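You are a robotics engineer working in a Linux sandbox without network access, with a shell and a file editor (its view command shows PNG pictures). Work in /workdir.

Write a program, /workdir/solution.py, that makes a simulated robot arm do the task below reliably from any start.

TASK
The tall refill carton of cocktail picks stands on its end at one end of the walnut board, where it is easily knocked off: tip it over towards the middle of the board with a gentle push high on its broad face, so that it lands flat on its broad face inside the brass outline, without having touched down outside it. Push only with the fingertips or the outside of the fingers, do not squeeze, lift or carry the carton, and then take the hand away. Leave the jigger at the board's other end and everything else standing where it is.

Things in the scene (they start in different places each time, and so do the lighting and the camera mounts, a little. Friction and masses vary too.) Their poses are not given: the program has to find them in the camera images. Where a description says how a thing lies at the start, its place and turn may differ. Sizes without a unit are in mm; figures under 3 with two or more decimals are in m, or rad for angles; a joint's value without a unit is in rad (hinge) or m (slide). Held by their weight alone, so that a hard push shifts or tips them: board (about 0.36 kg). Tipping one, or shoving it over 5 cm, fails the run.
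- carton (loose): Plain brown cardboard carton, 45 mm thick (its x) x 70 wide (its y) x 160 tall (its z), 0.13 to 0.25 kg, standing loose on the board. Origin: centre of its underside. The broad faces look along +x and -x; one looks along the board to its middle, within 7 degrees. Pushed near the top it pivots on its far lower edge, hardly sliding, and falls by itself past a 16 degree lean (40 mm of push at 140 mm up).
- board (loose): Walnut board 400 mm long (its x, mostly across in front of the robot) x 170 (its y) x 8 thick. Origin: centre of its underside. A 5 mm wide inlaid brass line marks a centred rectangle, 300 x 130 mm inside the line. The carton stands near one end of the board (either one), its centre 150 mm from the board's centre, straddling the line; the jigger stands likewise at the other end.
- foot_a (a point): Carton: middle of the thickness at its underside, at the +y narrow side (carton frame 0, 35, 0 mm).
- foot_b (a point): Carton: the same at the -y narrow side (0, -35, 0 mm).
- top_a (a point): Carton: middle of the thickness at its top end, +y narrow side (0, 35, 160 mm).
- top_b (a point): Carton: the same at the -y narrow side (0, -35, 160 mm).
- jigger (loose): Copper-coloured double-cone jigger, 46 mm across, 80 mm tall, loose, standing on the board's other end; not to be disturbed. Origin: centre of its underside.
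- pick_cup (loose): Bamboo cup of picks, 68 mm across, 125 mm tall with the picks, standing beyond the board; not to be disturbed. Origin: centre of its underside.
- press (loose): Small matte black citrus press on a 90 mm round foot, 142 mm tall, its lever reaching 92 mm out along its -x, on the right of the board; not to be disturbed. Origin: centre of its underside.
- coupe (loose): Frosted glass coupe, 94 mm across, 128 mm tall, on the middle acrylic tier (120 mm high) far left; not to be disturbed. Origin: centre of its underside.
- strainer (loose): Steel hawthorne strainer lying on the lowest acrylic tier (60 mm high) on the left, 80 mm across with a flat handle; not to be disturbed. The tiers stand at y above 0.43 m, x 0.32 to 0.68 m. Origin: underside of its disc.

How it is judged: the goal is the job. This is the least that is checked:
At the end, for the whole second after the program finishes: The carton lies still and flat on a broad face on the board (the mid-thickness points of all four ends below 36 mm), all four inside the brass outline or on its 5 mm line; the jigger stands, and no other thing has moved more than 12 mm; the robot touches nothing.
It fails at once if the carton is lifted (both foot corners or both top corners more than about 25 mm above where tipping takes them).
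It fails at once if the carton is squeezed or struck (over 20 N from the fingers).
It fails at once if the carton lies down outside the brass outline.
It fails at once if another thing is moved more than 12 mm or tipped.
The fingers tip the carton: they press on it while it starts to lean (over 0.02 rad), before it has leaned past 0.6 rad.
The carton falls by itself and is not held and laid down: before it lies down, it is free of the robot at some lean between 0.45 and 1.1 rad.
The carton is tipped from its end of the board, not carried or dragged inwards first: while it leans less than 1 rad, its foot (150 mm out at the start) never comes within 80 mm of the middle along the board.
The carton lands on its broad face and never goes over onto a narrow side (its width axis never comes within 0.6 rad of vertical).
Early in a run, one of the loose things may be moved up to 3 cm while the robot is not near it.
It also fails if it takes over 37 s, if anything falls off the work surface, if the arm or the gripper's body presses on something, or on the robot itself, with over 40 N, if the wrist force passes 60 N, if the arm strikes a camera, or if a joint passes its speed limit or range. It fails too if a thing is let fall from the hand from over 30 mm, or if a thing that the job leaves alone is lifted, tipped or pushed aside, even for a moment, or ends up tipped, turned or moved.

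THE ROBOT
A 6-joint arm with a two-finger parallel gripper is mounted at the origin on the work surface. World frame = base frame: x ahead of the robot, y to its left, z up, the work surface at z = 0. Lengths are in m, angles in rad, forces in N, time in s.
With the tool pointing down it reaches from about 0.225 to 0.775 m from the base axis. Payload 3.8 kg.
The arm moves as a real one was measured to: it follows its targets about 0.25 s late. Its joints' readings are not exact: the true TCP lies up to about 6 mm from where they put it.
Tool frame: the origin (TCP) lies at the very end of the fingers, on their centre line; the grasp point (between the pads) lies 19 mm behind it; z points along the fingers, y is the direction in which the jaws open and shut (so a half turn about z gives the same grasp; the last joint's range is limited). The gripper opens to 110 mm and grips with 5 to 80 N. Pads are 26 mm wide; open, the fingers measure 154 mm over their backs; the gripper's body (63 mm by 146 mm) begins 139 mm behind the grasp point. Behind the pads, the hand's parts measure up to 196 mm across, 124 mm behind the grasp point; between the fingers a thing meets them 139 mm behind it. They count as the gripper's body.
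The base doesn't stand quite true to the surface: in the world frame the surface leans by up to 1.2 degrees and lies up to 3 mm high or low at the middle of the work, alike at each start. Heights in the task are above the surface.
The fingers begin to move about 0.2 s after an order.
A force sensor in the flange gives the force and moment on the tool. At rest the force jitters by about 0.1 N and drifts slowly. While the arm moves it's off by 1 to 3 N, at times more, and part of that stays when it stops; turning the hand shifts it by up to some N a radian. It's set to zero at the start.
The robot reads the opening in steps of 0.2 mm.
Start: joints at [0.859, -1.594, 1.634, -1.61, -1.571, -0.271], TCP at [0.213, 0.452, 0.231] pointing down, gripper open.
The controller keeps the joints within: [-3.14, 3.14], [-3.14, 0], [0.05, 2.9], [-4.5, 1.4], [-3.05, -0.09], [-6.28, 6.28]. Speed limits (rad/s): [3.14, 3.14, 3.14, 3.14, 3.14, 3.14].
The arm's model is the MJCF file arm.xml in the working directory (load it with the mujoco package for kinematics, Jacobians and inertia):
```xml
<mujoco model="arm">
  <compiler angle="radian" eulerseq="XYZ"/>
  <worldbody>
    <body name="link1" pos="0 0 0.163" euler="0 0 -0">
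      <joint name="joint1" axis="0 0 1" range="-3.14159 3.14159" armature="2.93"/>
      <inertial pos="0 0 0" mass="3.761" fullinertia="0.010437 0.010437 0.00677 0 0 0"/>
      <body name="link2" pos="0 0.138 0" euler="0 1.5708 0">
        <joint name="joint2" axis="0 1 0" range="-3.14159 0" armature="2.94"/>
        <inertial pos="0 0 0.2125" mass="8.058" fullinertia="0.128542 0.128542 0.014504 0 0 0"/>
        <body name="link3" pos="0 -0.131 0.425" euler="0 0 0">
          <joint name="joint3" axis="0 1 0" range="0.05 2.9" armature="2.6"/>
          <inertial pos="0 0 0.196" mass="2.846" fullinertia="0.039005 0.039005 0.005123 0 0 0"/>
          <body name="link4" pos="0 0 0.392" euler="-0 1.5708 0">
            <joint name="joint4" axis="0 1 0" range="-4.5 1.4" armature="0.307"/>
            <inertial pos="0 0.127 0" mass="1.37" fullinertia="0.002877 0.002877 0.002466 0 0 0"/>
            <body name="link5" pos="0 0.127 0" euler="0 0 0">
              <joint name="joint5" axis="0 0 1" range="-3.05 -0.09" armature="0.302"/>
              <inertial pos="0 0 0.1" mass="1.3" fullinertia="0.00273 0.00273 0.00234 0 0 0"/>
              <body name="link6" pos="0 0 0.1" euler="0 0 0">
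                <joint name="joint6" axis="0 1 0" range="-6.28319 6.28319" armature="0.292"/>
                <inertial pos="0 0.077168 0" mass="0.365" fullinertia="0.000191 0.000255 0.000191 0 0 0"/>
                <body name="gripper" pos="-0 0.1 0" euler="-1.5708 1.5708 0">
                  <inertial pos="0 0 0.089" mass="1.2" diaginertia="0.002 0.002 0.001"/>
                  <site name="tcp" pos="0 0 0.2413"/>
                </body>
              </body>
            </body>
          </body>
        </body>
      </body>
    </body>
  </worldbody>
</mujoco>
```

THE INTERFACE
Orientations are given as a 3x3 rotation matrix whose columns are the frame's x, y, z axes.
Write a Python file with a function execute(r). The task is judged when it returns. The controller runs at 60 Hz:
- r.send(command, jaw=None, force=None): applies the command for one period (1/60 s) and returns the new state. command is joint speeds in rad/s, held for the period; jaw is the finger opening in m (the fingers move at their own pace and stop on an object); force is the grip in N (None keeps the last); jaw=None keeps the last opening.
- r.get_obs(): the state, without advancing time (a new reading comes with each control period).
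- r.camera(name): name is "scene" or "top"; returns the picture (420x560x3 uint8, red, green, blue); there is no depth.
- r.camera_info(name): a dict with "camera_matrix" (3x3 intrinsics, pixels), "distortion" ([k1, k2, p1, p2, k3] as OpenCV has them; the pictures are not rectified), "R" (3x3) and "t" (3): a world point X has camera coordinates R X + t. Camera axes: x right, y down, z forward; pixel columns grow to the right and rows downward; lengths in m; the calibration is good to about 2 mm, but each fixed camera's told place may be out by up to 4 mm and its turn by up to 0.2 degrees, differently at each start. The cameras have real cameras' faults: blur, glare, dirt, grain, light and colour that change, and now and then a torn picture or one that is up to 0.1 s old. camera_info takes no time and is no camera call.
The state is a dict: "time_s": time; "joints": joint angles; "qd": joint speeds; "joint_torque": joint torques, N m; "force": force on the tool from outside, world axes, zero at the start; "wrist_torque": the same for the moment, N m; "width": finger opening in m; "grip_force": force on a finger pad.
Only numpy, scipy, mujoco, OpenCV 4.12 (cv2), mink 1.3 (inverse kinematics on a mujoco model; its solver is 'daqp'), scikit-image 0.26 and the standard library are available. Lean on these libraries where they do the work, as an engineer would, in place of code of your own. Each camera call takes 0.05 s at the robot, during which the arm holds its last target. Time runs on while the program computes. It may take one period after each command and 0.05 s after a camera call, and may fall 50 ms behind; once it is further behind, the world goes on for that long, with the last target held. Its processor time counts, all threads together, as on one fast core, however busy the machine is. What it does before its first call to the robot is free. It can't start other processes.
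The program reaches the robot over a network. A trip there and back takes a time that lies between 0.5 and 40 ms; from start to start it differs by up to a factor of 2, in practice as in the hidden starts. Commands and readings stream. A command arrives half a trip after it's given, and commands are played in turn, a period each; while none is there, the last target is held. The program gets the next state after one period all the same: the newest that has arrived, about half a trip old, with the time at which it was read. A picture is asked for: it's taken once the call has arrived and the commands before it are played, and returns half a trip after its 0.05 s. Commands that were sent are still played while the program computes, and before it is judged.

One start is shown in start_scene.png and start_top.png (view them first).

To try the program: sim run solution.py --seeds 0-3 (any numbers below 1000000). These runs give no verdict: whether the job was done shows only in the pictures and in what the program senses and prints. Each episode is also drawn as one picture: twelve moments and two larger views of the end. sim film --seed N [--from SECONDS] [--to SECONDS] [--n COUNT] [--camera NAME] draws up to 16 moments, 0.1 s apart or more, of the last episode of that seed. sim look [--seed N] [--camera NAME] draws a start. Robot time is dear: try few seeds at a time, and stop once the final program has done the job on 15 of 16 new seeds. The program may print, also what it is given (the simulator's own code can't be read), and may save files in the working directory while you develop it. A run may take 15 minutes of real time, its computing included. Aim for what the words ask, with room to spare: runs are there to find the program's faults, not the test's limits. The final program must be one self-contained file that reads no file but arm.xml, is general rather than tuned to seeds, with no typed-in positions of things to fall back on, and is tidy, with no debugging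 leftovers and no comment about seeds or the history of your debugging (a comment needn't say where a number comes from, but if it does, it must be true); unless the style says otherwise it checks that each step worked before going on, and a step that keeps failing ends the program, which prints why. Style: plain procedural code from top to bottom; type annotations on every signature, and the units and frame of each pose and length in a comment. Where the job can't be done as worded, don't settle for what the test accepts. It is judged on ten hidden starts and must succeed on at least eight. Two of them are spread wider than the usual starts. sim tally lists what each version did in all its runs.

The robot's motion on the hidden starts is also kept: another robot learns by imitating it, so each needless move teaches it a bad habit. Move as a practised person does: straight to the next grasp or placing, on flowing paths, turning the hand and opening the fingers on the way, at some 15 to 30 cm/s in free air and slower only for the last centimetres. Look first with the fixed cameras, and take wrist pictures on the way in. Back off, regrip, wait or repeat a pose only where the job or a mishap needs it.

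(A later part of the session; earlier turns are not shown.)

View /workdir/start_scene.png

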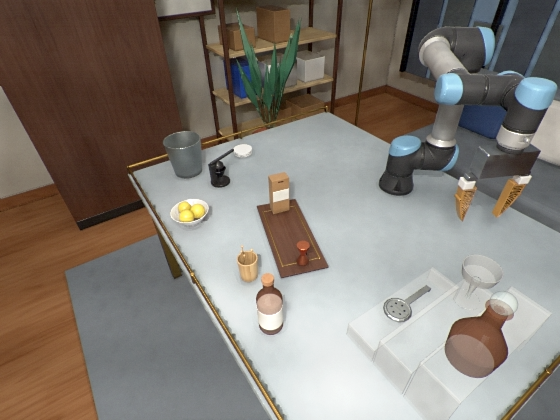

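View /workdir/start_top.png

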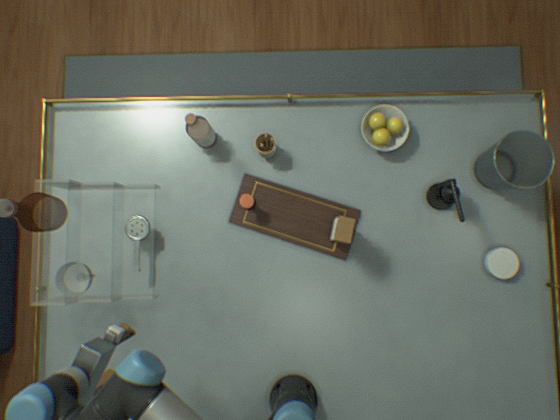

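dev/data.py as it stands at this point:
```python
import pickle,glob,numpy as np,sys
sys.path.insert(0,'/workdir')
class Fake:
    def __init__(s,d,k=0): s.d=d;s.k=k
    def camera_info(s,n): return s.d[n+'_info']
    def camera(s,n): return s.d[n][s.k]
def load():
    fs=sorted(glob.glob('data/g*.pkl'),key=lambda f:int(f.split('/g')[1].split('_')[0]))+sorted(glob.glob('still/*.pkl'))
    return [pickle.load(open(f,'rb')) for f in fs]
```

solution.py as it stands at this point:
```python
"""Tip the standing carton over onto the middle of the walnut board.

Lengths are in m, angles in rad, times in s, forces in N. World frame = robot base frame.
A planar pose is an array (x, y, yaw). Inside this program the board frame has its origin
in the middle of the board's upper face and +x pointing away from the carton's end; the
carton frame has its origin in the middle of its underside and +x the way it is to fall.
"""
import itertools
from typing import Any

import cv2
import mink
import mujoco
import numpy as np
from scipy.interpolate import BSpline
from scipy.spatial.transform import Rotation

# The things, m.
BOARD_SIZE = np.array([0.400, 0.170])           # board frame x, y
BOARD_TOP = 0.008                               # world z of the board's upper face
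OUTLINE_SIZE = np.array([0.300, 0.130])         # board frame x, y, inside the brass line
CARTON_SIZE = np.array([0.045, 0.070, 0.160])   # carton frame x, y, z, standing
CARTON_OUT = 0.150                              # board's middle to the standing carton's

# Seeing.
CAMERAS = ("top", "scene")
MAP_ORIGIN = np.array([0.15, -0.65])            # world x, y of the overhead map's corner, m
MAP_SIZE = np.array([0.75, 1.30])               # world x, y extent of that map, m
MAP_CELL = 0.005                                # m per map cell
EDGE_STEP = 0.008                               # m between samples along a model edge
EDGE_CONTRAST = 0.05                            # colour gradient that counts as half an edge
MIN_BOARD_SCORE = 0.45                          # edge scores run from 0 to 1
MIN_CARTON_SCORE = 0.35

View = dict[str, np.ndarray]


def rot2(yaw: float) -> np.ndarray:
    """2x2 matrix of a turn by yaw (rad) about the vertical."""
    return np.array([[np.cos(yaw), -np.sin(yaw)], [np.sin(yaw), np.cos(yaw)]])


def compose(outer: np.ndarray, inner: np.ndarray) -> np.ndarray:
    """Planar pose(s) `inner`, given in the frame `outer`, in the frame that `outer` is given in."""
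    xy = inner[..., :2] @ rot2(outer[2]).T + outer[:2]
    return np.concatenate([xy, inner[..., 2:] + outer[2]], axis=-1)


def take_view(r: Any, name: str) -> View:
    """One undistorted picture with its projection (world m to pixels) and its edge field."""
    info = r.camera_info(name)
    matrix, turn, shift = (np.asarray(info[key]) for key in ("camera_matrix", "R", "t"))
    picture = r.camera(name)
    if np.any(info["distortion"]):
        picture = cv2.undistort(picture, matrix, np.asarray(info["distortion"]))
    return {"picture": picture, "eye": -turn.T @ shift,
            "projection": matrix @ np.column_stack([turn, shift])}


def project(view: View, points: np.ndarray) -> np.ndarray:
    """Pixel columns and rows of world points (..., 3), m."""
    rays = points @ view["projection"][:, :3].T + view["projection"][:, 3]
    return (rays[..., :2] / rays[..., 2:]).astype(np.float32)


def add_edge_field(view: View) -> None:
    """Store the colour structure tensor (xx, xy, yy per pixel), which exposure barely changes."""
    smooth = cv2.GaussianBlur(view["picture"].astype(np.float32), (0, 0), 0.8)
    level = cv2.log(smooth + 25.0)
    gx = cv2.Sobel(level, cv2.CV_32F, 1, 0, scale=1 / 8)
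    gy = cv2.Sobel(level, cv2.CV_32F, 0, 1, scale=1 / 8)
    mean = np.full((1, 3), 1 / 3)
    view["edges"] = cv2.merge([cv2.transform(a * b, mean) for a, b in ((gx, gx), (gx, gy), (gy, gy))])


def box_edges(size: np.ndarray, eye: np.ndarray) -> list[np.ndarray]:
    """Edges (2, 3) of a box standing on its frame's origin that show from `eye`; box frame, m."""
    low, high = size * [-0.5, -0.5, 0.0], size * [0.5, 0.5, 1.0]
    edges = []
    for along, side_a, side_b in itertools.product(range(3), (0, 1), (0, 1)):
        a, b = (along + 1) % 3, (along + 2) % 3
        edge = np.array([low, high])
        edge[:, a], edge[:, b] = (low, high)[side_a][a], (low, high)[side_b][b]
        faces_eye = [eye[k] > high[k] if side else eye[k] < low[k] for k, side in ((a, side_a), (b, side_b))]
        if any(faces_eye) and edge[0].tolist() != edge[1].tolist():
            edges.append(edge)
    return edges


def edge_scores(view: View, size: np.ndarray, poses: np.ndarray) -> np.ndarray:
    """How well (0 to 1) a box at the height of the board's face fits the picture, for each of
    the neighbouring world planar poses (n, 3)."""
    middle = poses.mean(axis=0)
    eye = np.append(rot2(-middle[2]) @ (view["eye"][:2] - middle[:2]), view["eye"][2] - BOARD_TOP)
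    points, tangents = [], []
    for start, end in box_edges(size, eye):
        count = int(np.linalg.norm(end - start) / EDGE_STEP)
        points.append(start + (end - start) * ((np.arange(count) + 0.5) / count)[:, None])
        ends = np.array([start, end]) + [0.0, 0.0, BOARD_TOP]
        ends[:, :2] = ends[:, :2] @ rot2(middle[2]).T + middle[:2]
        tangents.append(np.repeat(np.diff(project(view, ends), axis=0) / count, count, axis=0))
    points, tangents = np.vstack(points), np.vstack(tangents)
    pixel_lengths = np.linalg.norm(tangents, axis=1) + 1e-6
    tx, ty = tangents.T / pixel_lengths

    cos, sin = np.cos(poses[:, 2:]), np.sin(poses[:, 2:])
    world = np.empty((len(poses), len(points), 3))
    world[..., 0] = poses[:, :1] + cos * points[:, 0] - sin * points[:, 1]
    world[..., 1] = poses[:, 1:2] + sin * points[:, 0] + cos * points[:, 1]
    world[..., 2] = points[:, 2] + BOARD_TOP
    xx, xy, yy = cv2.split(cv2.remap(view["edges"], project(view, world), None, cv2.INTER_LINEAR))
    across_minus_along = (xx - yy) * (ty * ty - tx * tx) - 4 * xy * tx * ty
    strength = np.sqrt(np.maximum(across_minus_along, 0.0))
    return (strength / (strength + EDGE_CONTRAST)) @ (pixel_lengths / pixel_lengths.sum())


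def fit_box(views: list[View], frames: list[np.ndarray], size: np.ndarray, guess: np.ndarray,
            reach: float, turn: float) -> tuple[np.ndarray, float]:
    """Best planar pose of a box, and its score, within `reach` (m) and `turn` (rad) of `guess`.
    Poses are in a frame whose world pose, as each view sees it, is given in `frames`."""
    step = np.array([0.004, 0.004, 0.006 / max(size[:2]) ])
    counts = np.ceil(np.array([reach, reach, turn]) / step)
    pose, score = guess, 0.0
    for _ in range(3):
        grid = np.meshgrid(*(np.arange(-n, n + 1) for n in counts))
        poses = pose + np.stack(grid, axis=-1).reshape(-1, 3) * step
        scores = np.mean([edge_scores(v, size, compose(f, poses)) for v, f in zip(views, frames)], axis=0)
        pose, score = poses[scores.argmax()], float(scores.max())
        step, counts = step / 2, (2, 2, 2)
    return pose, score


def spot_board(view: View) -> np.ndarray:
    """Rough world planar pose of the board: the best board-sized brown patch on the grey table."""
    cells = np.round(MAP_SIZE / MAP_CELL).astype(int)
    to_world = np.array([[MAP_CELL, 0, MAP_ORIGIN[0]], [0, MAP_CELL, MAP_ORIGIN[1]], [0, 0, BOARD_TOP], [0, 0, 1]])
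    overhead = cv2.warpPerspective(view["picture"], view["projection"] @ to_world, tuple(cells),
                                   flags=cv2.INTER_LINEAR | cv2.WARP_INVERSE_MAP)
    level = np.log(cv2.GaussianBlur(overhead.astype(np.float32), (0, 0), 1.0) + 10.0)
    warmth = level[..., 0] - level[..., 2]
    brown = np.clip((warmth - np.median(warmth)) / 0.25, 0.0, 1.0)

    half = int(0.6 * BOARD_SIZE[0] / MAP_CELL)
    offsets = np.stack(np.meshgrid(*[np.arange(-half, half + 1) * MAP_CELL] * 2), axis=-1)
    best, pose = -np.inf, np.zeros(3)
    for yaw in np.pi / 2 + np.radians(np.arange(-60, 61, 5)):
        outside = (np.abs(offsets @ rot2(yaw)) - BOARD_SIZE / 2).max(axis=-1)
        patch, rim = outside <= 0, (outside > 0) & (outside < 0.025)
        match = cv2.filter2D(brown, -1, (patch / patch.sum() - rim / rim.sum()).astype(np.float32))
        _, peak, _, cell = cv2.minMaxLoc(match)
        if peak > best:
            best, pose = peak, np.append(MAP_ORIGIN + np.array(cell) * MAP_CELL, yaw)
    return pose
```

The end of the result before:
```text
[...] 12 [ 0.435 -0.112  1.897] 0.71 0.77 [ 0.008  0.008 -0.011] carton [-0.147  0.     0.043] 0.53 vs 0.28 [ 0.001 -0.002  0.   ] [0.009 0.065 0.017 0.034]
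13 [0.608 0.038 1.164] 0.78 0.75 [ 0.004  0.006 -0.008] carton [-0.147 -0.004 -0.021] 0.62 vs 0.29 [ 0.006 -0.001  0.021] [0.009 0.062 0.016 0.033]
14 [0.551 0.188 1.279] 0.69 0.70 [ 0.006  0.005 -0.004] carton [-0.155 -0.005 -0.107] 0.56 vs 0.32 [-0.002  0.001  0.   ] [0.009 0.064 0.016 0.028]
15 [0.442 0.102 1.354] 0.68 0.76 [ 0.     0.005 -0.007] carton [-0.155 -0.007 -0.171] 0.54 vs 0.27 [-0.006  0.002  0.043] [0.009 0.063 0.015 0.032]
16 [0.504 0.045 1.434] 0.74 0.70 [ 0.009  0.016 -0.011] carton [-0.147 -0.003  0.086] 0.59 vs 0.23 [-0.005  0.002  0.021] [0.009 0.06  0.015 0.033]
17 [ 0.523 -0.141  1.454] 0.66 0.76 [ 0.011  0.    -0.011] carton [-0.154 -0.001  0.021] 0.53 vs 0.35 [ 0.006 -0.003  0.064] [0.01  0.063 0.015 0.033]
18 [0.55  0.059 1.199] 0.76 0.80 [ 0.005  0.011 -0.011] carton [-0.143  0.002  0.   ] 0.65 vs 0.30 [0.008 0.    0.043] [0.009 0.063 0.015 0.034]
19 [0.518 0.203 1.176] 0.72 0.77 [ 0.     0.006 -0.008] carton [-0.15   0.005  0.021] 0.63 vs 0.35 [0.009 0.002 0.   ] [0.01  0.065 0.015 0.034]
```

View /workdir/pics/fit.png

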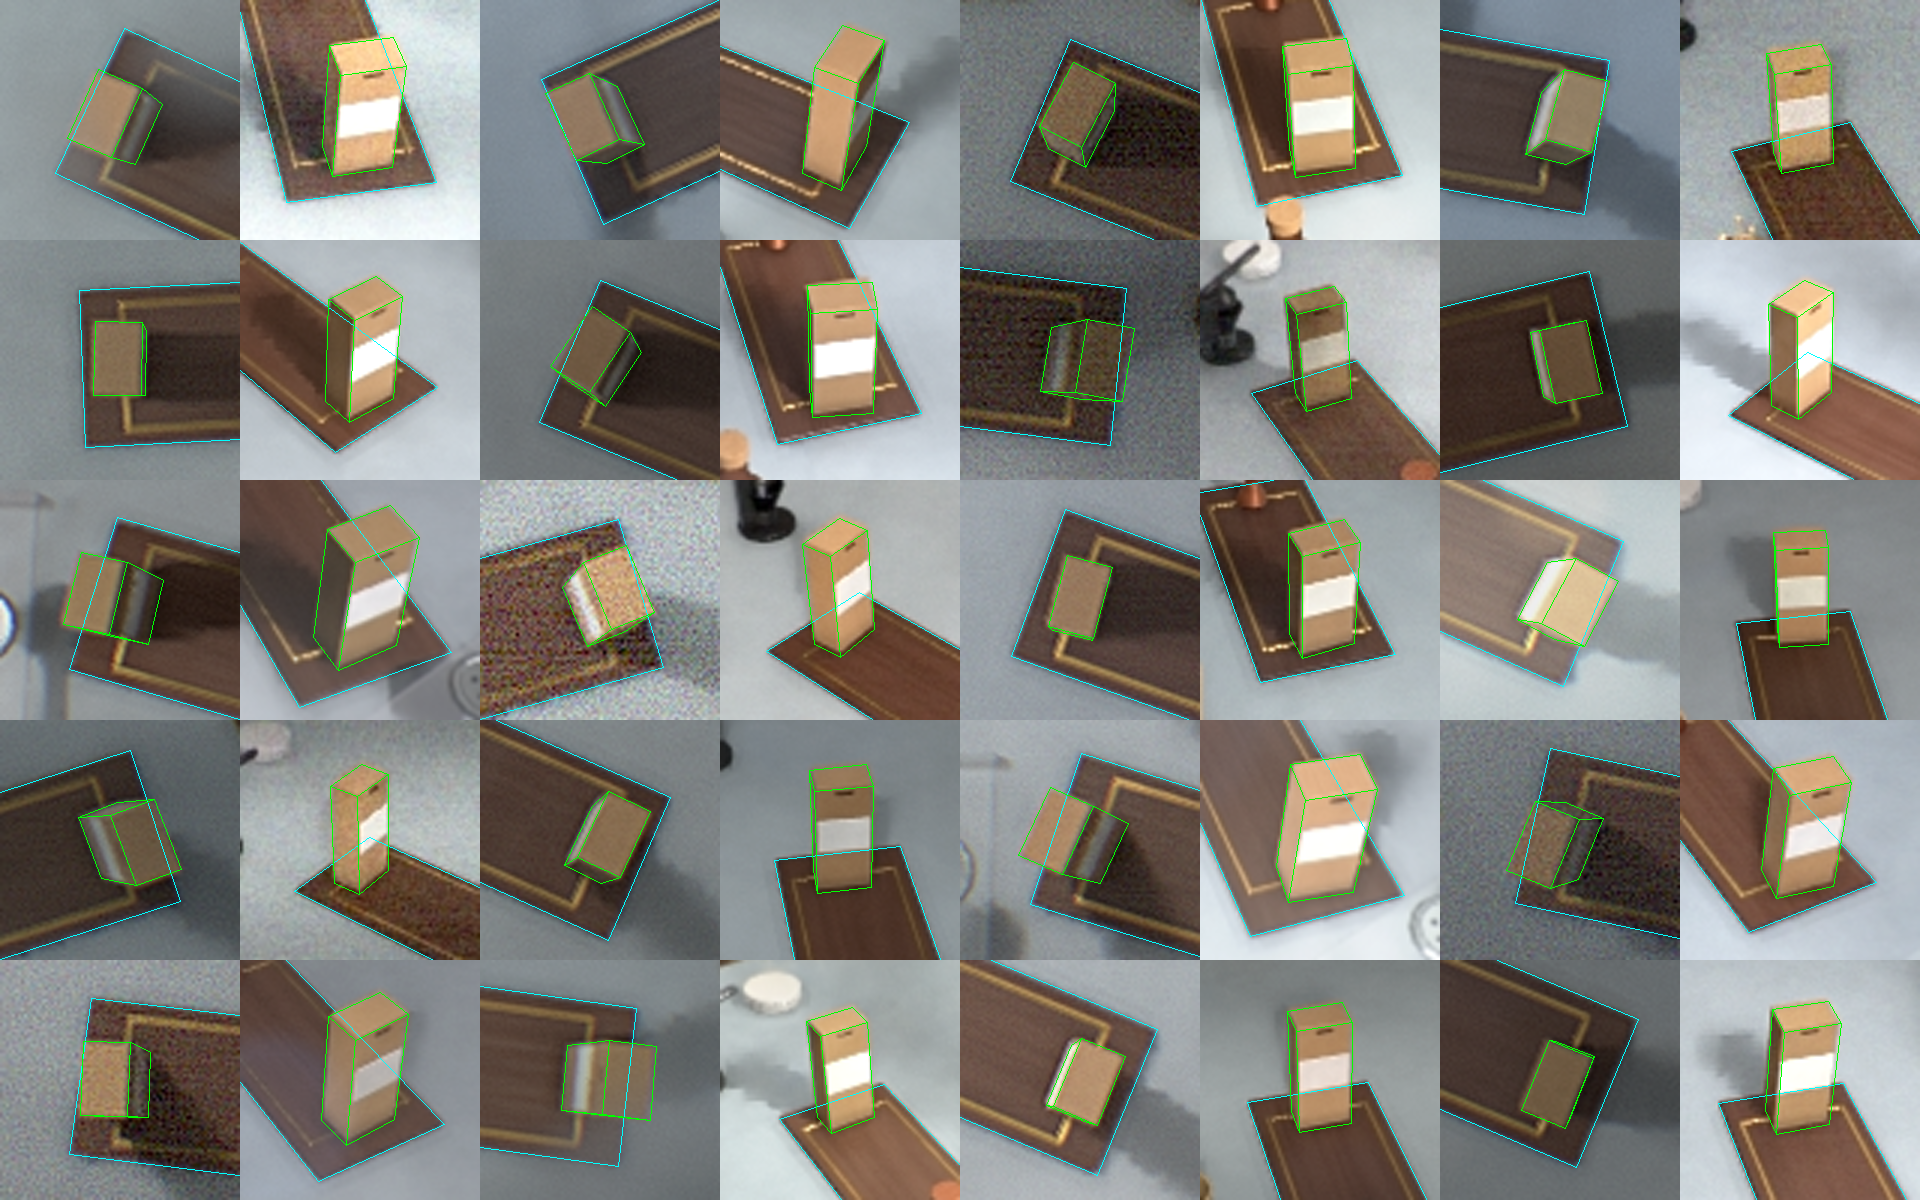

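```bash
cd /workdir; python - <<'E'
s=open('solution.py').read()
s=s.replace('''    level = cv2.log(smooth + 25.0)
    gx = cv2.Sobel(level, cv2.CV_32F, 1, 0, scale=1 / 8)
    gy = cv2.Sobel(level, cv2.CV_32F, 0, 1, scale=1 / 8)
''','''    level = cv2.blur(smooth, (15, 15)) + 25.0
    gx = cv2.Sobel(smooth, cv2.CV_32F, 1, 0, scale=1 / 8) / level
    gy = cv2.Sobel(smooth, cv2.CV_32F, 0, 1, scale=1 / 8) / level
''')
open('solution.py','w').write(s)
E
OMP_NUM_THREADS=1 python dev/t1.py | cut -c1-140
cat > dev/t2.py <<'E'
# surface height/lean from both cameras: joint fit of board box and carton box with a shared plane
from data import *
import solution as S, cv2
from scipy.spatial.transform import Rotation as Ro
np.set_printoptions(precision=4,suppress=True)
bs=np.append(S.BOARD_SIZE,0)
V=[]
for d in load():
    vs=[S.take_view(Fake(d),n) for n in S.CAMERAS]
    for v in vs: S.add_edge_field(v)
    b0=S.spot_board(vs[0]); fb=[S.fit_box([v],[np.zeros(3)],bs,b0,.016,.06)[0] for v in vs]
    res=[S.fit_box(vs,[f+[0,0,k] for f in fb],S.CARTON_SIZE,np.array([-.15,0,0]),.02,.15)+(k,) for k in (0,np.pi)]
    c,s,k=max(res,key=lambda a:a[1]); V.append((vs,S.compose(fb[0]+[0,0,k],c)))
def tilt(v,a,b,z):
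    R=Ro.from_rotvec([a,b,0]).as_matrix(); c=np.array([.53,0,0]); T=np.eye(4);T[:3,:3]=R;T[:3,3]=c-R@c+[0,0,z]
    return dict(v,projection=v['projection']@T)
for a in (-.02,-.01,0,.01,.02):
  print(a,[round(np.mean([S.fit_box([tilt(v,a,b,0)],[np.zeros(3)],S.CARTON_SIZE,c,.012,.08)[1] for vs,c in V for v in vs]),4) for b in (-.02,-.01,0,.01,.02)])
for vs,c in V:
    zs=np.arange(-.02,.021,.002)
    sc=[S.fit_box([tilt(v,0,0,z) for v in vs],[np.zeros(3)]*2,S.CARTON_SIZE,c,.012,.08)[1] for z in zs]
    print(c,round(zs[np.argmax(sc)],3),round(max(sc),2))
E
python dev/t2.py
```

```text
0 [0.516 0.07  1.134] 0.65 0.74 [-0.009  0.002 -0.007] carton [-0.15  -0.007  0.021] 0.59 vs 0.31 [-0.003 -0.001  0.064] [0.018 0.066 0.017 
1 [0.579 0.115 1.977] 0.69 0.74 [ 0.013  0.003 -0.011] carton [-0.15   0.008  0.021] 0.57 vs 0.26 [-0.003  0.009 -0.021] [0.009 0.065 0.016 
2 [ 0.622 -0.052  1.207] 0.74 0.79 [-0.001  0.012 -0.011] carton [-0.15  -0.003 -0.086] 0.64 vs 0.28 [-0.007  0.004  0.021] [0.012 0.066 0.0
3 [0.636 0.002 1.378] 0.74 0.73 [ 0.004  0.001 -0.004] carton [-0.152 -0.001 -0.086] 0.63 vs 0.27 [ 0.007 -0.001  0.043] [0.011 0.068 0.018 
4 [ 0.526 -0.068  1.643] 0.75 0.74 [ 0.005  0.007 -0.008] carton [-0.155  0.003 -0.086] 0.62 vs 0.29 [-0.004  0.004 -0.043] [0.013 0.064 0.0
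5 [0.552 0.002 1.192] 0.73 0.76 [0.004 0.005 0.   ] carton [-0.155 -0.002 -0.193] 0.59 vs 0.29 [-0.005  0.003  0.107] [0.013 0.063 0.014 0.0
6 [ 0.541 -0.133  1.461] 0.72 0.77 [ 0.007  0.007 -0.019] carton [-0.144  0.004 -0.043] 0.53 vs 0.30 [0.008 0.    0.021] [0.013 0.068 0.017 
7 [0.444 0.079 1.829] 0.75 0.75 [ 0.008  0.007 -0.015] carton [-0.144 -0.001 -0.021] 0.65 vs 0.26 [ 0.007 -0.008 -0.021] [0.012 0.065 0.016 
8 [0.528 0.183 1.328] 0.70 0.67 [ 0.003  0.011 -0.011] carton [-0.153 -0.002  0.043] 0.51 vs 0.31 [-0.006  0.001 -0.064] [0.01  0.065 0.015 
9 [ 0.606 -0.034  1.818] 0.75 0.78 [-0.002  0.009 -0.004] carton [-0.146  0.003  0.107] 0.57 vs 0.29 [ 0.005 -0.005  0.021] [0.011 0.063 0.0
10 [ 0.515 -0.117  1.252] 0.76 0.74 [ 0.004  0.01  -0.004] carton [-0.149 -0.007  0.086] 0.61 vs 0.31 [-0.006  0.001  0.021] [0.013 0.068 0.
11 [ 0.524 -0.067  1.149] 0.69 0.76 [ 0.007  0.006 -0.008] carton [-0.152  0.006 -0.086] 0.58 vs 0.30 [ 0.007 -0.001  0.043] [0.014 0.065 0.
12 [ 0.435 -0.112  1.897] 0.69 0.76 [ 0.008  0.008 -0.011] carton [-0.147  0.     0.043] 0.52 vs 0.27 [ 0.001 -0.002  0.   ] [0.014 0.065 0.
13 [0.608 0.039 1.164] 0.76 0.74 [ 0.004  0.005 -0.008] carton [-0.148 -0.004  0.   ] 0.62 vs 0.30 [0.005 0.    0.043] [0.014 0.07  0.02  0.
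14 [0.551 0.188 1.279] 0.68 0.69 [ 0.007  0.006 -0.004] carton [-0.155 -0.005 -0.107] 0.54 vs 0.33 [-0.003  0.     0.021] [0.015 0.071 0.019
15 [0.442 0.102 1.354] 0.67 0.74 [ 0.     0.006 -0.011] carton [-0.155 -0.007 -0.171] 0.52 vs 0.27 [-0.007  0.002  0.043] [0.013 0.069 0.019
16 [0.504 0.045 1.434] 0.72 0.69 [ 0.009  0.017 -0.011] carton [-0.147 -0.003  0.086] 0.57 vs 0.22 [-0.006  0.002  0.021] [0.015 0.069 0.015
17 [ 0.523 -0.141  1.454] 0.65 0.75 [ 0.011  0.    -0.011] carton [-0.154 -0.001  0.021] 0.52 vs 0.32 [ 0.007 -0.003  0.043] [0.014 0.069 0.
18 [0.55  0.06  1.192] 0.75 0.78 [ 0.005  0.01  -0.004] carton [-0.143  0.001  0.   ] 0.66 vs 0.30 [ 0.007 -0.001  0.064] [0.016 0.069 0.017
19 [0.518 0.203 1.179] 0.71 0.76 [ 0.     0.006 -0.011] carton [-0.149  0.005  0.021] 0.62 vs 0.35 [0.009 0.003 0.   ] [0.015 0.067 0.017 0.
-0.02 [np.float64(0.6047), np.float64(0.6078), np.float64(0.6089), np.float64(0.606), np.float64(0.6005)]
-0.01 [np.float64(0.6056), np.float64(0.6071), np.float64(0.6077), np.float64(0.6053), np.float64(0.6004)]
0 [np.float64(0.604), np.float64(0.6066), np.float64(0.6059), np.float64(0.6024), np.float64(0.5977)]
0.01 [np.float64(0.6012), np.float64(0.6036), np.float64(0.6019), np.float64(0.5982), np.float64(0.5915)]
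0.02 [np.float64(0.5956), np.float64(0.5965), np.float64(0.5961), np.float64(0.592), np.float64(0.5856)]
[0.573  0.2089 4.2975] 0.006 0.57
[0.5271 0.2559 5.1401] -0.002 0.54
[0.6726 0.0892 4.2626] -0.0 0.61
[ 0.6078 -0.1474  1.2918] -0.0 0.63
[0.5178 0.0868 4.6989] -0.002 0.64
[0.6075 0.1467 4.1405] -0.004 0.61
[ 0.5212 -0.2757  1.4182] -0.002 0.55
[ 0.4817 -0.06    1.8074] 0.002 0.66
[0.5629 0.332  4.5122] -0.004 0.53
[ 0.6388 -0.1763  1.9247] 0.002 0.57
[0.5551 0.0267 4.479 ] -0.004 0.64
[ 0.4564 -0.2033  1.0637] -0.002 0.59
[ 0.4822 -0.2512  1.9402] -0.006 0.53
[ 0.5532 -0.0985  1.1645] -0.002 0.62
[0.5908 0.3379 4.3134] -0.006 0.55
[0.4685 0.2549 4.3242] -0.0 0.54
[0.5211 0.191  4.6611] -0.012 0.61
[ 0.506  -0.2941  1.475 ] -0.006 0.48
[ 0.4962 -0.0725  1.1917] -0.002 0.67
[0.4565 0.0672 1.2009] 0.002 0.67
```

```bash
cd /workdir; cat > solution.py <<'E'
"""Tip the standing carton over onto the middle of the walnut board.

Lengths are in m, angles in rad, times in s, forces in N. World frame = robot base frame.
A planar pose is an array (x, y, yaw). In this program the board frame has its origin in the
middle of the board and +x pointing away from the carton's end; the carton frame has its
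origin in the middle of the standing carton's underside and +x the way it is to fall.
"""
import itertools
from typing import Any

import cv2
import mink
import mujoco
import numpy as np
from scipy.interpolate import BSpline

# The things, m.
BOARD_SIZE = np.array([0.400, 0.170, 0.0])      # its upper face, board frame x, y, z
BOARD_TOP = 0.008                               # world z of that face
OUTLINE_SIZE = np.array([0.310, 0.140])         # board frame x, y, over the brass line
STANDING_SIZE = np.array([0.045, 0.070, 0.160])  # carton frame x, y, z
LYING_SIZE = STANDING_SIZE[::-1]
CARTON_OUT = 0.150                              # board's middle to the standing carton's
TOPPLE = np.array([(STANDING_SIZE[0] + LYING_SIZE[0]) / 2, 0.0, 0.0])  # lying pose, carton frame

# Seeing.
MAP_ORIGIN = np.array([0.15, -0.65])            # world x, y of the overhead map's corner, m
MAP_SIZE = np.array([0.75, 1.30])               # world x, y extent of that map, m
MAP_CELL = 0.008                                # m per map cell
EDGE_STEP = 0.008                               # m between samples along a model edge
EDGE_CONTRAST = 0.05                            # relative gradient per pixel that scores 0.5
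MIN_SCORE = 0.42                                # least edge score (0 to 1) of a thing that is there
SEARCH_REACH = 0.040                            # m around the place where a thing is expected
MAX_SHIFT = 0.008                               # m the carton may seem to move between two looks

# Moving.
PERIOD = 1 / 60                                 # s
FREE_SPEED, NEAR_SPEED, PUSH_SPEED = 0.28, 0.15, 0.06  # m/s
ACCELERATION = 0.7                              # m/s^2, along the path and across it
TURN_RADIUS = 0.2                               # m of path that one rad of hand turn counts as
JAW = 0.004                                     # m, fingers together but not pressing on each other
FINGER_HALF_WIDTH = 0.013                       # m, tool x
PUSH_HEIGHT = 0.138                             # m above the board
PUSH_GAP = 0.030                                # m between finger and face on the way down
PUSH_STROKE = 0.060                             # m past the first touch
CLEAR_HEIGHT = 0.195                            # m above the board, fingertips clear of the carton
MAX_FORCE = 12.0                                # N at the wrist that stops a move
ATTEMPTS = 3

View = dict[str, np.ndarray]


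def rot2(yaw: float) -> np.ndarray:
    """2x2 matrix of a turn by yaw (rad) about the vertical."""
    return np.array([[np.cos(yaw), -np.sin(yaw)], [np.sin(yaw), np.cos(yaw)]])


def compose(frame: np.ndarray, poses: np.ndarray) -> np.ndarray:
    """Planar poses (..., 3) given in `frame`, in the frame that `frame` itself is given in."""
    xy = poses[..., :2] @ rot2(frame[2]).T + frame[:2]
    return np.concatenate([xy, poses[..., 2:] + frame[2]], axis=-1)


def to_world(frame: np.ndarray, points: np.ndarray) -> np.ndarray:
    """World points (n, 3), m, of points in a frame that lies on the board at a world planar pose."""
    return np.column_stack([points[:, :2] @ rot2(frame[2]).T + frame[:2], points[:, 2] + BOARD_TOP])


def take_view(r: Any, name: str) -> View:
    """An undistorted picture, the camera's world position (m), its projection (world m to
    pixels) and the picture's colour structure tensor (xx, xy, yy), relative to local brightness."""
    info = r.camera_info(name)
    matrix, distortion, turn, shift = (np.asarray(info[k]) for k in ("camera_matrix", "distortion", "R", "t"))
    picture = cv2.undistort(r.camera(name), matrix, distortion)
    smooth = cv2.GaussianBlur(picture.astype(np.float32), (0, 0), 0.8)
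    level = cv2.blur(smooth, (15, 15)) + 25.0
    gx = cv2.Sobel(smooth, cv2.CV_32F, 1, 0, scale=1 / 8) / level
    gy = cv2.Sobel(smooth, cv2.CV_32F, 0, 1, scale=1 / 8) / level
    edges = cv2.merge([cv2.transform(p, np.full((1, 3), 1 / 3)) for p in (gx * gx, gx * gy, gy * gy)])
    return {"picture": picture, "edges": edges, "eye": -turn.T @ shift,
            "projection": matrix @ np.column_stack([turn, shift])}


def project(view: View, points: np.ndarray) -> np.ndarray:
    """Pixel columns and rows of world points (..., 3), m."""
    rays = points @ view["projection"][:, :3].T + view["projection"][:, 3]
    return (rays[..., :2] / rays[..., 2:]).astype(np.float32)


def box_edges(size: np.ndarray, eye: np.ndarray) -> list[np.ndarray]:
    """The edges (2, 3) of a box standing on its frame's origin that show from `eye`; box frame, m."""
    bounds = size * np.array([[-0.5, -0.5, 0.0], [0.5, 0.5, 1.0]])
    face_shows = np.array([eye < bounds[0], eye > bounds[1]])
    edges = []
    for along, side_a, side_b in itertools.product(np.flatnonzero(size), (0, 1), (0, 1)):
        a, b = (along + 1) % 3, (along + 2) % 3
        if face_shows[side_a, a] or face_shows[side_b, b]:
            edge = bounds.copy()
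            edge[:, a], edge[:, b] = bounds[side_a, a], bounds[side_b, b]
            edges.append(edge)
    return list(np.unique(edges, axis=0))


def edge_scores(view: View, size: np.ndarray, poses: np.ndarray) -> np.ndarray:
    """How well (0 to 1) the edges of a box (size in m) at the height of the board's face fit the
    picture, for each of the neighbouring world planar poses (n, 3)."""
    middle = poses.mean(axis=0)
    eye = np.append(rot2(-middle[2]) @ (view["eye"][:2] - middle[:2]), view["eye"][2] - BOARD_TOP)
    points, tangents = [], []
    for edge in box_edges(size, eye):
        count = int(np.linalg.norm(edge[1] - edge[0]) / EDGE_STEP)
        points.append(np.linspace(*edge, 2 * count + 1)[1::2])
        tangents.append(np.repeat(np.diff(project(view, to_world(middle, edge)), axis=0) / count, count, axis=0))
    points, tangents = np.vstack(points), np.vstack(tangents)
    pixel_lengths = np.linalg.norm(tangents, axis=1) + 1e-6
    tx, ty = tangents.T / pixel_lengths

    cos, sin = np.cos(poses[:, 2:]), np.sin(poses[:, 2:])
    world = np.empty((len(poses), len(points), 3))
    world[..., 0] = poses[:, :1] + cos * points[:, 0] - sin * points[:, 1]
    world[..., 1] = poses[:, 1:2] + sin * points[:, 0] + cos * points[:, 1]
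    world[..., 2] = points[:, 2] + BOARD_TOP
    xx, xy, yy = cv2.split(cv2.remap(view["edges"], project(view, world), None, cv2.INTER_LINEAR))
    across_minus_along = (xx - yy) * (ty * ty - tx * tx) - 4 * xy * tx * ty
    strength = np.sqrt(np.maximum(across_minus_along, 0.0))
    return (strength / (strength + EDGE_CONTRAST)) @ (pixel_lengths / pixel_lengths.sum())


def fit_box(views: list[View], frames: list[np.ndarray], size: np.ndarray, guess: np.ndarray,
            reach: float, turn: float) -> tuple[np.ndarray, float]:
    """Best planar pose of a box, and its score, within about `reach` (m) and `turn` (rad) of
    `guess`. Poses are in a frame whose world planar pose, as each view sees it, is in `frames`."""
    step = np.array([0.004, 0.004, 0.006 / size[:2].max()])
    counts = np.ceil(np.array([reach, reach, turn]) / step)
    pose, score = guess, 0.0
    for _ in range(3):
        grid = np.meshgrid(*(np.arange(-n, n + 1) for n in counts))
        poses = pose + np.stack(grid, axis=-1).reshape(-1, 3) * step
        scores = np.mean([edge_scores(v, size, compose(f, poses)) for v, f in zip(views, frames)], axis=0)
        pose, score = poses[scores.argmax()], float(scores.max())
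        step, counts = step / 2, (2, 2, 2)
    return pose, score


def spot_board(view: View) -> np.ndarray:
    """Rough world planar pose of the board: the best board-sized brown patch on the grey table."""
    cells = np.round(MAP_SIZE / MAP_CELL).astype(int)
    cell_to_world = np.array([[MAP_CELL, 0, MAP_ORIGIN[0]], [0, MAP_CELL, MAP_ORIGIN[1]],
                              [0, 0, BOARD_TOP], [0, 0, 1]])
    overhead = cv2.warpPerspective(cv2.blur(view["picture"], (3, 3)), view["projection"] @ cell_to_world,
                                   tuple(cells), flags=cv2.INTER_LINEAR | cv2.WARP_INVERSE_MAP)
    warmth = np.log((overhead[..., 0] + 10.0) / (overhead[..., 2] + 10.0))
    brown = np.clip((warmth - np.median(warmth)) / 0.25, 0.0, 1.0).astype(np.float32)

    half = int(0.62 * BOARD_SIZE[0] / MAP_CELL)
    offsets = np.stack(np.meshgrid(*[np.arange(-half, half + 1) * MAP_CELL] * 2), axis=-1)
    best, pose = -np.inf, np.zeros(3)
    for yaw in np.radians(np.arange(30, 151, 5)):
        outside = (np.abs(offsets @ rot2(yaw)) - BOARD_SIZE[:2] / 2).max(axis=-1)
        patch, rim = outside <= 0, (outside > 0) & (outside < 0.025)
        match = cv2.filter2D(brown, -1, (patch / patch.sum() - rim / rim.sum()).astype(np.float32))
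        _, peak, _, cell = cv2.minMaxLoc(match)
        if peak > best:
            best, pose = peak, np.append(MAP_ORIGIN + np.array(cell) * MAP_CELL, yaw)
    return pose


def survey(r: Any) -> tuple[list[np.ndarray], np.ndarray] | None:
    """The board's world planar pose as the top and the scene camera each see it, and the standing
    carton's planar pose in the board frame; None if either thing is not seen."""
    views = [take_view(r, "top"), take_view(r, "scene")]
    rough = spot_board(views[0])
    boards, scores = zip(*(fit_box([v], [np.zeros(3)], BOARD_SIZE, rough, 0.020, 0.06) for v in views))
    ends = []
    for half_turn in (0.0, np.pi):
        frames = [board + [0.0, 0.0, half_turn] for board in boards]
        carton, score = fit_box(views, frames, STANDING_SIZE, np.array([-CARTON_OUT, 0, 0]), SEARCH_REACH, 0.15)
        ends.append((score, frames, carton))
    score, frames, carton = max(ends, key=lambda end: end[0])
    print("DBG survey", r.get_obs()["time_s"], np.round(frames[0], 3), np.round(carton, 3), np.round(scores, 2), [round(e[0], 2) for e in ends])
    return (frames, carton) if min(score, *scores) >= MIN_SCORE else None


def carton_in_place(r: Any, board: np.ndarray, carton: np.ndarray) -> bool:
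    """Whether one glance shows the carton still at its planar pose (board frame); `board` is the
    world planar pose as the scene camera sees it."""
    pose, score = fit_box([take_view(r, "scene")], [board], STANDING_SIZE, carton, SEARCH_REACH, 0.08)
    print("DBG glance", r.get_obs()["time_s"], np.round(pose - carton, 3), round(score, 2))
    return score >= MIN_SCORE and np.linalg.norm(pose[:2] - carton[:2]) <= MAX_SHIFT


def outline_margin(lying: np.ndarray) -> float:
    """Least distance (m) from a corner of the carton, lying at a planar pose in the board frame,
    to the outer edge of the brass line; negative outside."""
    corners = np.array(list(itertools.product((-0.5, 0.5), repeat=2))) * LYING_SIZE[:2]
    return float((OUTLINE_SIZE / 2 - np.abs(corners @ rot2(lying[2]).T + lying[:2])).min())


def hand_pose(arm: mink.Configuration) -> np.ndarray:
    """The commanded TCP as world x, y, z (m) and the yaw (rad) of the tool's x axis."""
    tcp = arm.get_transform_frame_to_world("tcp", "site")
    axes = tcp.rotation().as_matrix()
    return np.append(tcp.translation(), np.arctan2(axes[1, 0], axes[0, 0]))


def time_path(controls: np.ndarray) -> np.ndarray:
    """Hand poses (world x, y, z in m, yaw in rad), one per period, from rest to rest along the
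    smooth curve of the control rows (x, y, z, yaw, speed limit in m/s)."""
    knots = np.r_[0, 0, np.linspace(0, 1, len(controls) - 1), 1, 1]
    curve = BSpline(knots, controls, 2)(np.linspace(0, 1, 600))
    moves = np.diff(curve[:, :4], axis=0) * [1, 1, 1, TURN_RADIUS]
    lengths = np.linalg.norm(moves, axis=1) + 1e-9
    bend = np.linalg.norm(np.diff(moves / lengths[:, None], axis=0), axis=1) / lengths[1:] + 1e-9
    speed = np.r_[0, np.minimum(curve[1:-1, 4], np.sqrt(ACCELERATION / bend)), 0]
    for i, length in enumerate(lengths):
        speed[i + 1] = min(speed[i + 1], np.sqrt(speed[i] ** 2 + 2 * ACCELERATION * length))
    for i, length in reversed(list(enumerate(lengths))):
        speed[i] = min(speed[i], np.sqrt(speed[i + 1] ** 2 + 2 * ACCELERATION * length))
    times = np.r_[0, np.cumsum(2 * lengths / (speed[:-1] + speed[1:]))]
    ticks = np.arange(PERIOD, times[-1] + PERIOD, PERIOD)
    return np.column_stack([np.interp(ticks, times, column) for column in curve[:, :4].T])


def plan_push(hand: np.ndarray, carton: np.ndarray) -> np.ndarray:
    """Timed hand poses from `hand` (world x, y, z, yaw) over and down behind the carton (world
    planar pose), through the push and away. The sides of both fingertips meet the face."""
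    touch = -STANDING_SIZE[0] / 2 - FINGER_HALF_WIDTH
    behind, through = touch - PUSH_GAP, touch + PUSH_STROKE
    route = np.array([  # carton frame x, y, z (m), speed limit (m/s)
        [behind - 0.010, 0, CLEAR_HEIGHT + 0.035, FREE_SPEED],
        [behind - 0.005, 0, CLEAR_HEIGHT - 0.015, NEAR_SPEED],
        [behind, 0, PUSH_HEIGHT, 1.5 * PUSH_SPEED],
        [touch, 0, PUSH_HEIGHT, PUSH_SPEED],
        [through - 0.020, 0, PUSH_HEIGHT, PUSH_SPEED],
        [through + 0.005, 0, PUSH_HEIGHT, PUSH_SPEED],
        [through + 0.005, 0, CLEAR_HEIGHT, FREE_SPEED],
        [behind, 0, CLEAR_HEIGHT + 0.075, FREE_SPEED]])
    yaw = hand[3] + (carton[2] - hand[3] + np.pi / 2) % np.pi - np.pi / 2
    controls = np.column_stack([to_world(carton, route[:, :3]), np.full(len(route), yaw), route[:, 3]])
    return time_path(np.vstack([np.append(hand, FREE_SPEED), controls]))


def follow(r: Any, arm: mink.Configuration, path: np.ndarray) -> bool:
    """Run along timed hand poses (world x, y, z, yaw), fingers down and together. False if the
    hand meets something firm, which ends the move."""
    task = mink.FrameTask("tcp", "site", position_cost=1.0, orientation_cost=0.5)
    limits = [mink.ConfigurationLimit(arm.model)]
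    rest_force = r.get_obs()["force"]
    for pose in path:
        down = mink.SO3.from_z_radians(pose[3]) @ mink.SO3.from_x_radians(np.pi)
        task.set_target(mink.SE3.from_rotation_and_translation(down, pose[:3]))
        speeds = mink.solve_ik(arm, [task], PERIOD, "daqp", damping=1e-6, limits=limits)
        arm.integrate_inplace(speeds, PERIOD)
        state = r.send(speeds, jaw=JAW)
        if np.linalg.norm(state["force"] - rest_force) > MAX_FORCE:
            return False
    return True


def execute(r: Any) -> None:
    """Find the carton, tip it over with one flowing stroke, and check where it lies."""
    model = mujoco.MjModel.from_xml_path("arm.xml")
    arm = mink.Configuration(model, np.array(r.get_obs()["joints"]))
    seen = survey(r)
    boards, carton = seen
    path = plan_push(hand_pose(arm), compose(boards[0], carton))
    descent = int(np.argmax(path[:, 2] < BOARD_TOP + CLEAR_HEIGHT))
    print(follow(r, arm, path[:descent]))
    print(carton_in_place(r, boards[1], carton))
    print(follow(r, arm, path[descent:]))
    views = [take_view(r, "top"), take_view(r, "scene")]
    lying, score = fit_box(views, boards, LYING_SIZE, compose(carton, TOPPLE), 0.03, 0.15)
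    print("DBG lying", np.round(lying, 3), np.round(compose(carton, TOPPLE), 3), score, outline_margin(lying))
E
cat > dev/logged.py <<'E'
import sys, pickle, time, numpy as np, os
sys.path.insert(0,'/workdir')
import importlib.util
spec=importlib.util.spec_from_file_location('solution','/workdir/solution.py'); S=importlib.util.module_from_spec(spec); spec.loader.exec_module(S)
class Rec:
    def __init__(s,r): s.r=r; s.log=[]; s.pics=[]
    def send(s,c,jaw=None,force=None):
        o=s.r.send(c,jaw=jaw,force=force); s.log.append((np.array(c),o)); return o
    def get_obs(s): return s.r.get_obs()
    def camera_info(s,n): return s.r.camera_info(n)
    def camera(s,n):
        p=s.r.camera(n); s.pics.append((n,s.r.get_obs()['time_s'],p)); return p
def execute(r):
    R=Rec(r)
    try: S.execute(R)
    finally:
        k='%d'%(time.time()*1000%1e8); print('log',k)
        pickle.dump(dict(log=R.log,pics=R.pics,info={n:r.camera_info(n) for n in('top','scene')}),open('/workdir/logs/%s.pkl'%k,'wb'))
E
mkdir -p logs
cat > dev/t3.py <<'E'
from data import *
import solution as S, mink, mujoco, time
np.set_printoptions(precision=3,suppress=True)
class F(Fake):
    def get_obs(s): return dict(time_s=0,force=np.zeros(3))
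    def send(s,c,jaw=None): s.c.append(c); return s.get_obs()
m=mujoco.MjModel.from_xml_path('arm.xml')
for d in load():
    r=F(d); r.c=[]; t=time.process_time(); b,c=S.survey(r); t1=time.process_time()
    arm=mink.Configuration(m,np.array([0.858696, -1.594296,  1.6338  , -1.610304, -1.5708  , -0.271308])); h=S.hand_pose(arm)
    p=S.plan_push(h,S.compose(b[0],c)); t2=time.process_time(); S.follow(r,arm,p); t3=time.process_time(); r.k=1; S.carton_in_place(r,b[1],c)
    print('   ',h,p[-1],len(p)/60,np.abs(r.c).max(0),np.diff([t,t1,t2,t3,time.process_time()]))
E
OMP_NUM_THREADS=1 python dev/t3.py
```

```text
DBG survey 0 [0.516 0.07  4.276] [-0.15  -0.007  0.021] [0.65 0.72] [0.33, 0.59]
DBG glance 0 [0.001 0.    0.   ] 0.64
    [ 0.213  0.452  0.231 -2.012] [ 0.599  0.269  0.278 -1.986] 4.883333333333334 [0.526 0.383 0.962 0.579 0.    0.543] [0.144 0.003 0.02  0.027]
DBG survey 0 [0.58  0.115 5.115] [-0.149  0.007  0.   ] [0.69 0.71] [0.27, 0.58]
DBG glance 0 [ 0.002 -0.006  0.   ] 0.61
    [ 0.213  0.452  0.231 -2.012] [ 0.502  0.315  0.278 -1.168] 4.6 [0.469 0.265 0.52  0.473 0.    1.132] [0.106 0.002 0.02  0.02 ]
DBG survey 0 [ 0.622 -0.052  4.348] [-0.15  -0.003 -0.086] [0.74 0.78] [0.29, 0.64]
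DBG glance 0 [ 0.005 -0.002 -0.064] 0.7
    [ 0.213  0.452  0.231 -2.012] [ 0.701  0.148  0.278 -2.021] 5.433333333333334 [0.556 0.458 1.029 0.648 0.    0.552] [0.113 0.003 0.024 0.016]
DBG survey 0 [0.636 0.002 1.378] [-0.152 -0.001 -0.086] [0.73 0.74] [0.63, 0.27]
DBG glance 0 [-0.005  0.    -0.021] 0.61
    [ 0.213  0.452  0.231 -2.012] [ 0.59  -0.21   0.278 -1.85 ] 6.166666666666667 [0.704 0.435 0.479 0.467 0.    0.763] [0.106 0.002 0.026 0.02 ]
DBG survey 0 [ 0.526 -0.068  4.785] [-0.156  0.003 -0.064] [0.75 0.71] [0.28, 0.62]
DBG glance 0 [ 0.003 -0.003  0.   ] 0.57
    [ 0.213  0.452  0.231 -2.012] [ 0.517  0.153  0.278 -1.563] 4.883333333333334 [0.587 0.248 0.562 0.48  0.    0.879] [0.108 0.002 0.02  0.016]
DBG survey 0 [0.552 0.002 4.333] [-0.155 -0.002 -0.193] [0.72 0.74] [0.29, 0.59]
DBG glance 0 [ 0.004 -0.002 -0.021] 0.66
    [ 0.213  0.452  0.231 -2.012] [ 0.643  0.202  0.278 -2.143] 5.15 [0.549 0.41  1.016 0.606 0.    0.475] [0.105 0.002 0.022 0.017]
DBG survey 0 [ 0.541 -0.133  1.461] [-0.144  0.004 -0.043] [0.72 0.76] [0.53, 0.3]
DBG glance 0 [-0.005 -0.001  0.043] 0.61
    [ 0.213  0.452  0.231 -2.012] [ 0.511 -0.34   0.278 -1.723] 6.483333333333333 [0.807 0.465 0.693 0.506 0.    0.9  ] [0.104 0.003 0.027 0.024]
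DBG survey 0 [0.444 0.079 1.829] [-0.144 -0.001 -0.021] [0.75 0.71] [0.65, 0.31]
DBG glance 0 [-0.005  0.007 -0.021] 0.59
    [ 0.213  0.452  0.231 -2.012] [ 0.497 -0.124  0.278 -1.334] 5.766666666666667 [0.717 0.367 0.644 0.475 0.    1.   ] [0.111 0.002 0.023 0.017]
DBG survey 0 [0.528 0.183 4.469] [-0.154 -0.002  0.086] [0.7  0.64] [0.31, 0.52]
DBG glance 0 [0.003 0.    0.021] 0.52
    [ 0.213  0.452  0.231 -2.012] [ 0.573  0.398  0.278 -1.728] 4.65 [0.422 0.457 1.029 0.63  0.    0.637] [0.1   0.003 0.02  0.023]
DBG survey 0 [ 0.606 -0.034  1.818] [-0.146  0.003  0.086] [0.74 0.75] [0.58, 0.29]
DBG glance 0 [-0.004  0.004  0.   ] 0.55
    [ 0.213  0.452  0.231 -2.012] [ 0.66  -0.238  0.278 -1.238] 6.45 [0.664 0.484 0.992 0.625 0.    0.919] [0.109 0.002 0.029 0.019]
DBG survey 0 [ 0.515 -0.117  4.393] [-0.15  -0.007  0.107] [0.76 0.71] [0.31, 0.62]
DBG glance 0 [ 0.004 -0.001 -0.043] 0.6
    [ 0.213  0.452  0.231 -2.012] [ 0.569  0.092  0.278 -1.783] 5.166666666666667 [0.601 0.313 0.63  0.485 0.    0.728] [0.108 0.002 0.022 0.018]
DBG survey 0 [ 0.524 -0.067  1.149] [-0.151  0.006 -0.086] [0.68 0.74] [0.58, 0.3]
DBG glance 0 [-0.01   0.002  0.   ] 0.6
    [ 0.213  0.452  0.231 -2.012] [ 0.425 -0.26   0.278 -2.078] 6.083333333333333 [0.876 0.475 0.437 0.482 0.    0.851] [0.104 0.002 0.025 0.018]
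DBG survey 0 [ 0.435 -0.112  1.897] [-0.148  0.     0.043] [0.67 0.72] [0.53, 0.31]
DBG glance 0 [-0.002  0.004  0.021] 0.49
    [ 0.213  0.452  0.231 -2.012] [ 0.506 -0.313  0.278 -1.201] 6.433333333333334 [0.784 0.445 0.896 0.514 0.    1.05 ] [0.111 0.002 0.027 0.018]
DBG survey 0 [0.608 0.038 1.161] [-0.148 -0.004 -0.021] [0.76 0.75] [0.62, 0.29]
DBG glance 0 [-0.005  0.001 -0.021] 0.59
    [ 0.213  0.452  0.231 -2.012] [ 0.525 -0.159  0.278 -2.002] 5.866666666666666 [0.73  0.391 0.365 0.458 0.    0.733] [0.111 0.002 0.026 0.019]
DBG survey 0 [0.551 0.188 4.421] [-0.155 -0.005 -0.107] [0.68 0.66] [0.32, 0.55]
DBG glance 0 [0.002 0.    0.   ] 0.58
    [ 0.213  0.452  0.231 -2.012] [ 0.616  0.398  0.278 -1.97 ] 4.816666666666666 [0.424 0.532 1.266 0.734 0.    0.453] [0.101 0.002 0.021 0.017]
DBG survey 0 [0.442 0.102 4.496] [-0.155 -0.007 -0.171] [0.67 0.71] [0.27, 0.52]
DBG glance 0 [ 0.005 -0.004  0.043] 0.6
    [ 0.213  0.452  0.231 -2.012] [ 0.493  0.316  0.278 -1.959] 4.433333333333334 [0.528 0.392 0.895 0.505 0.    0.575] [0.107 0.002 0.02  0.018]
DBG survey 0 [0.504 0.045 4.575] [-0.148 -0.004  0.086] [0.72 0.65] [0.22, 0.59]
DBG glance 0 [ 0.004 -0.003 -0.021] 0.53
    [ 0.213  0.452  0.231 -2.012] [ 0.524  0.258  0.278 -1.622] 4.666666666666667 [0.544 0.282 0.705 0.493 0.    0.839] [0.107 0.002 0.021 0.018]
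DBG survey 0 [ 0.523 -0.141  1.454] [-0.153  0.     0.021] [0.65 0.73] [0.53, 0.36]
DBG glance 0 [-0.005  0.005 -0.043] 0.59
    [ 0.213  0.452  0.231 -2.012] [ 0.499 -0.358  0.278 -1.667] 6.533333333333333 [0.823 0.47  0.743 0.514 0.    0.934] [0.107 0.002 0.029 0.018]
DBG survey 0 [0.55  0.06  1.192] [-0.143  0.001  0.   ] [0.75 0.78] [0.66, 0.29]
DBG glance 0 [-0.007  0.002 -0.021] 0.6
    [ 0.213  0.452  0.231 -2.012] [ 0.472 -0.133  0.278 -1.95 ] 5.7 [0.764 0.406 0.371 0.481 0.    0.791] [0.11  0.002 0.025 0.018]
DBG survey 0 [0.518 0.203 1.179] [-0.149  0.005  0.021] [0.71 0.76] [0.62, 0.35]
DBG glance 0 [-0.008 -0.002  0.021] 0.61
    [ 0.213  0.452  0.231 -2.012] [ 0.433  0.006  0.278 -1.941] 5.166666666666667 [0.733 0.382 0.375 0.505 0.    0.772] [0.106 0.002 0.021 0.017]
```

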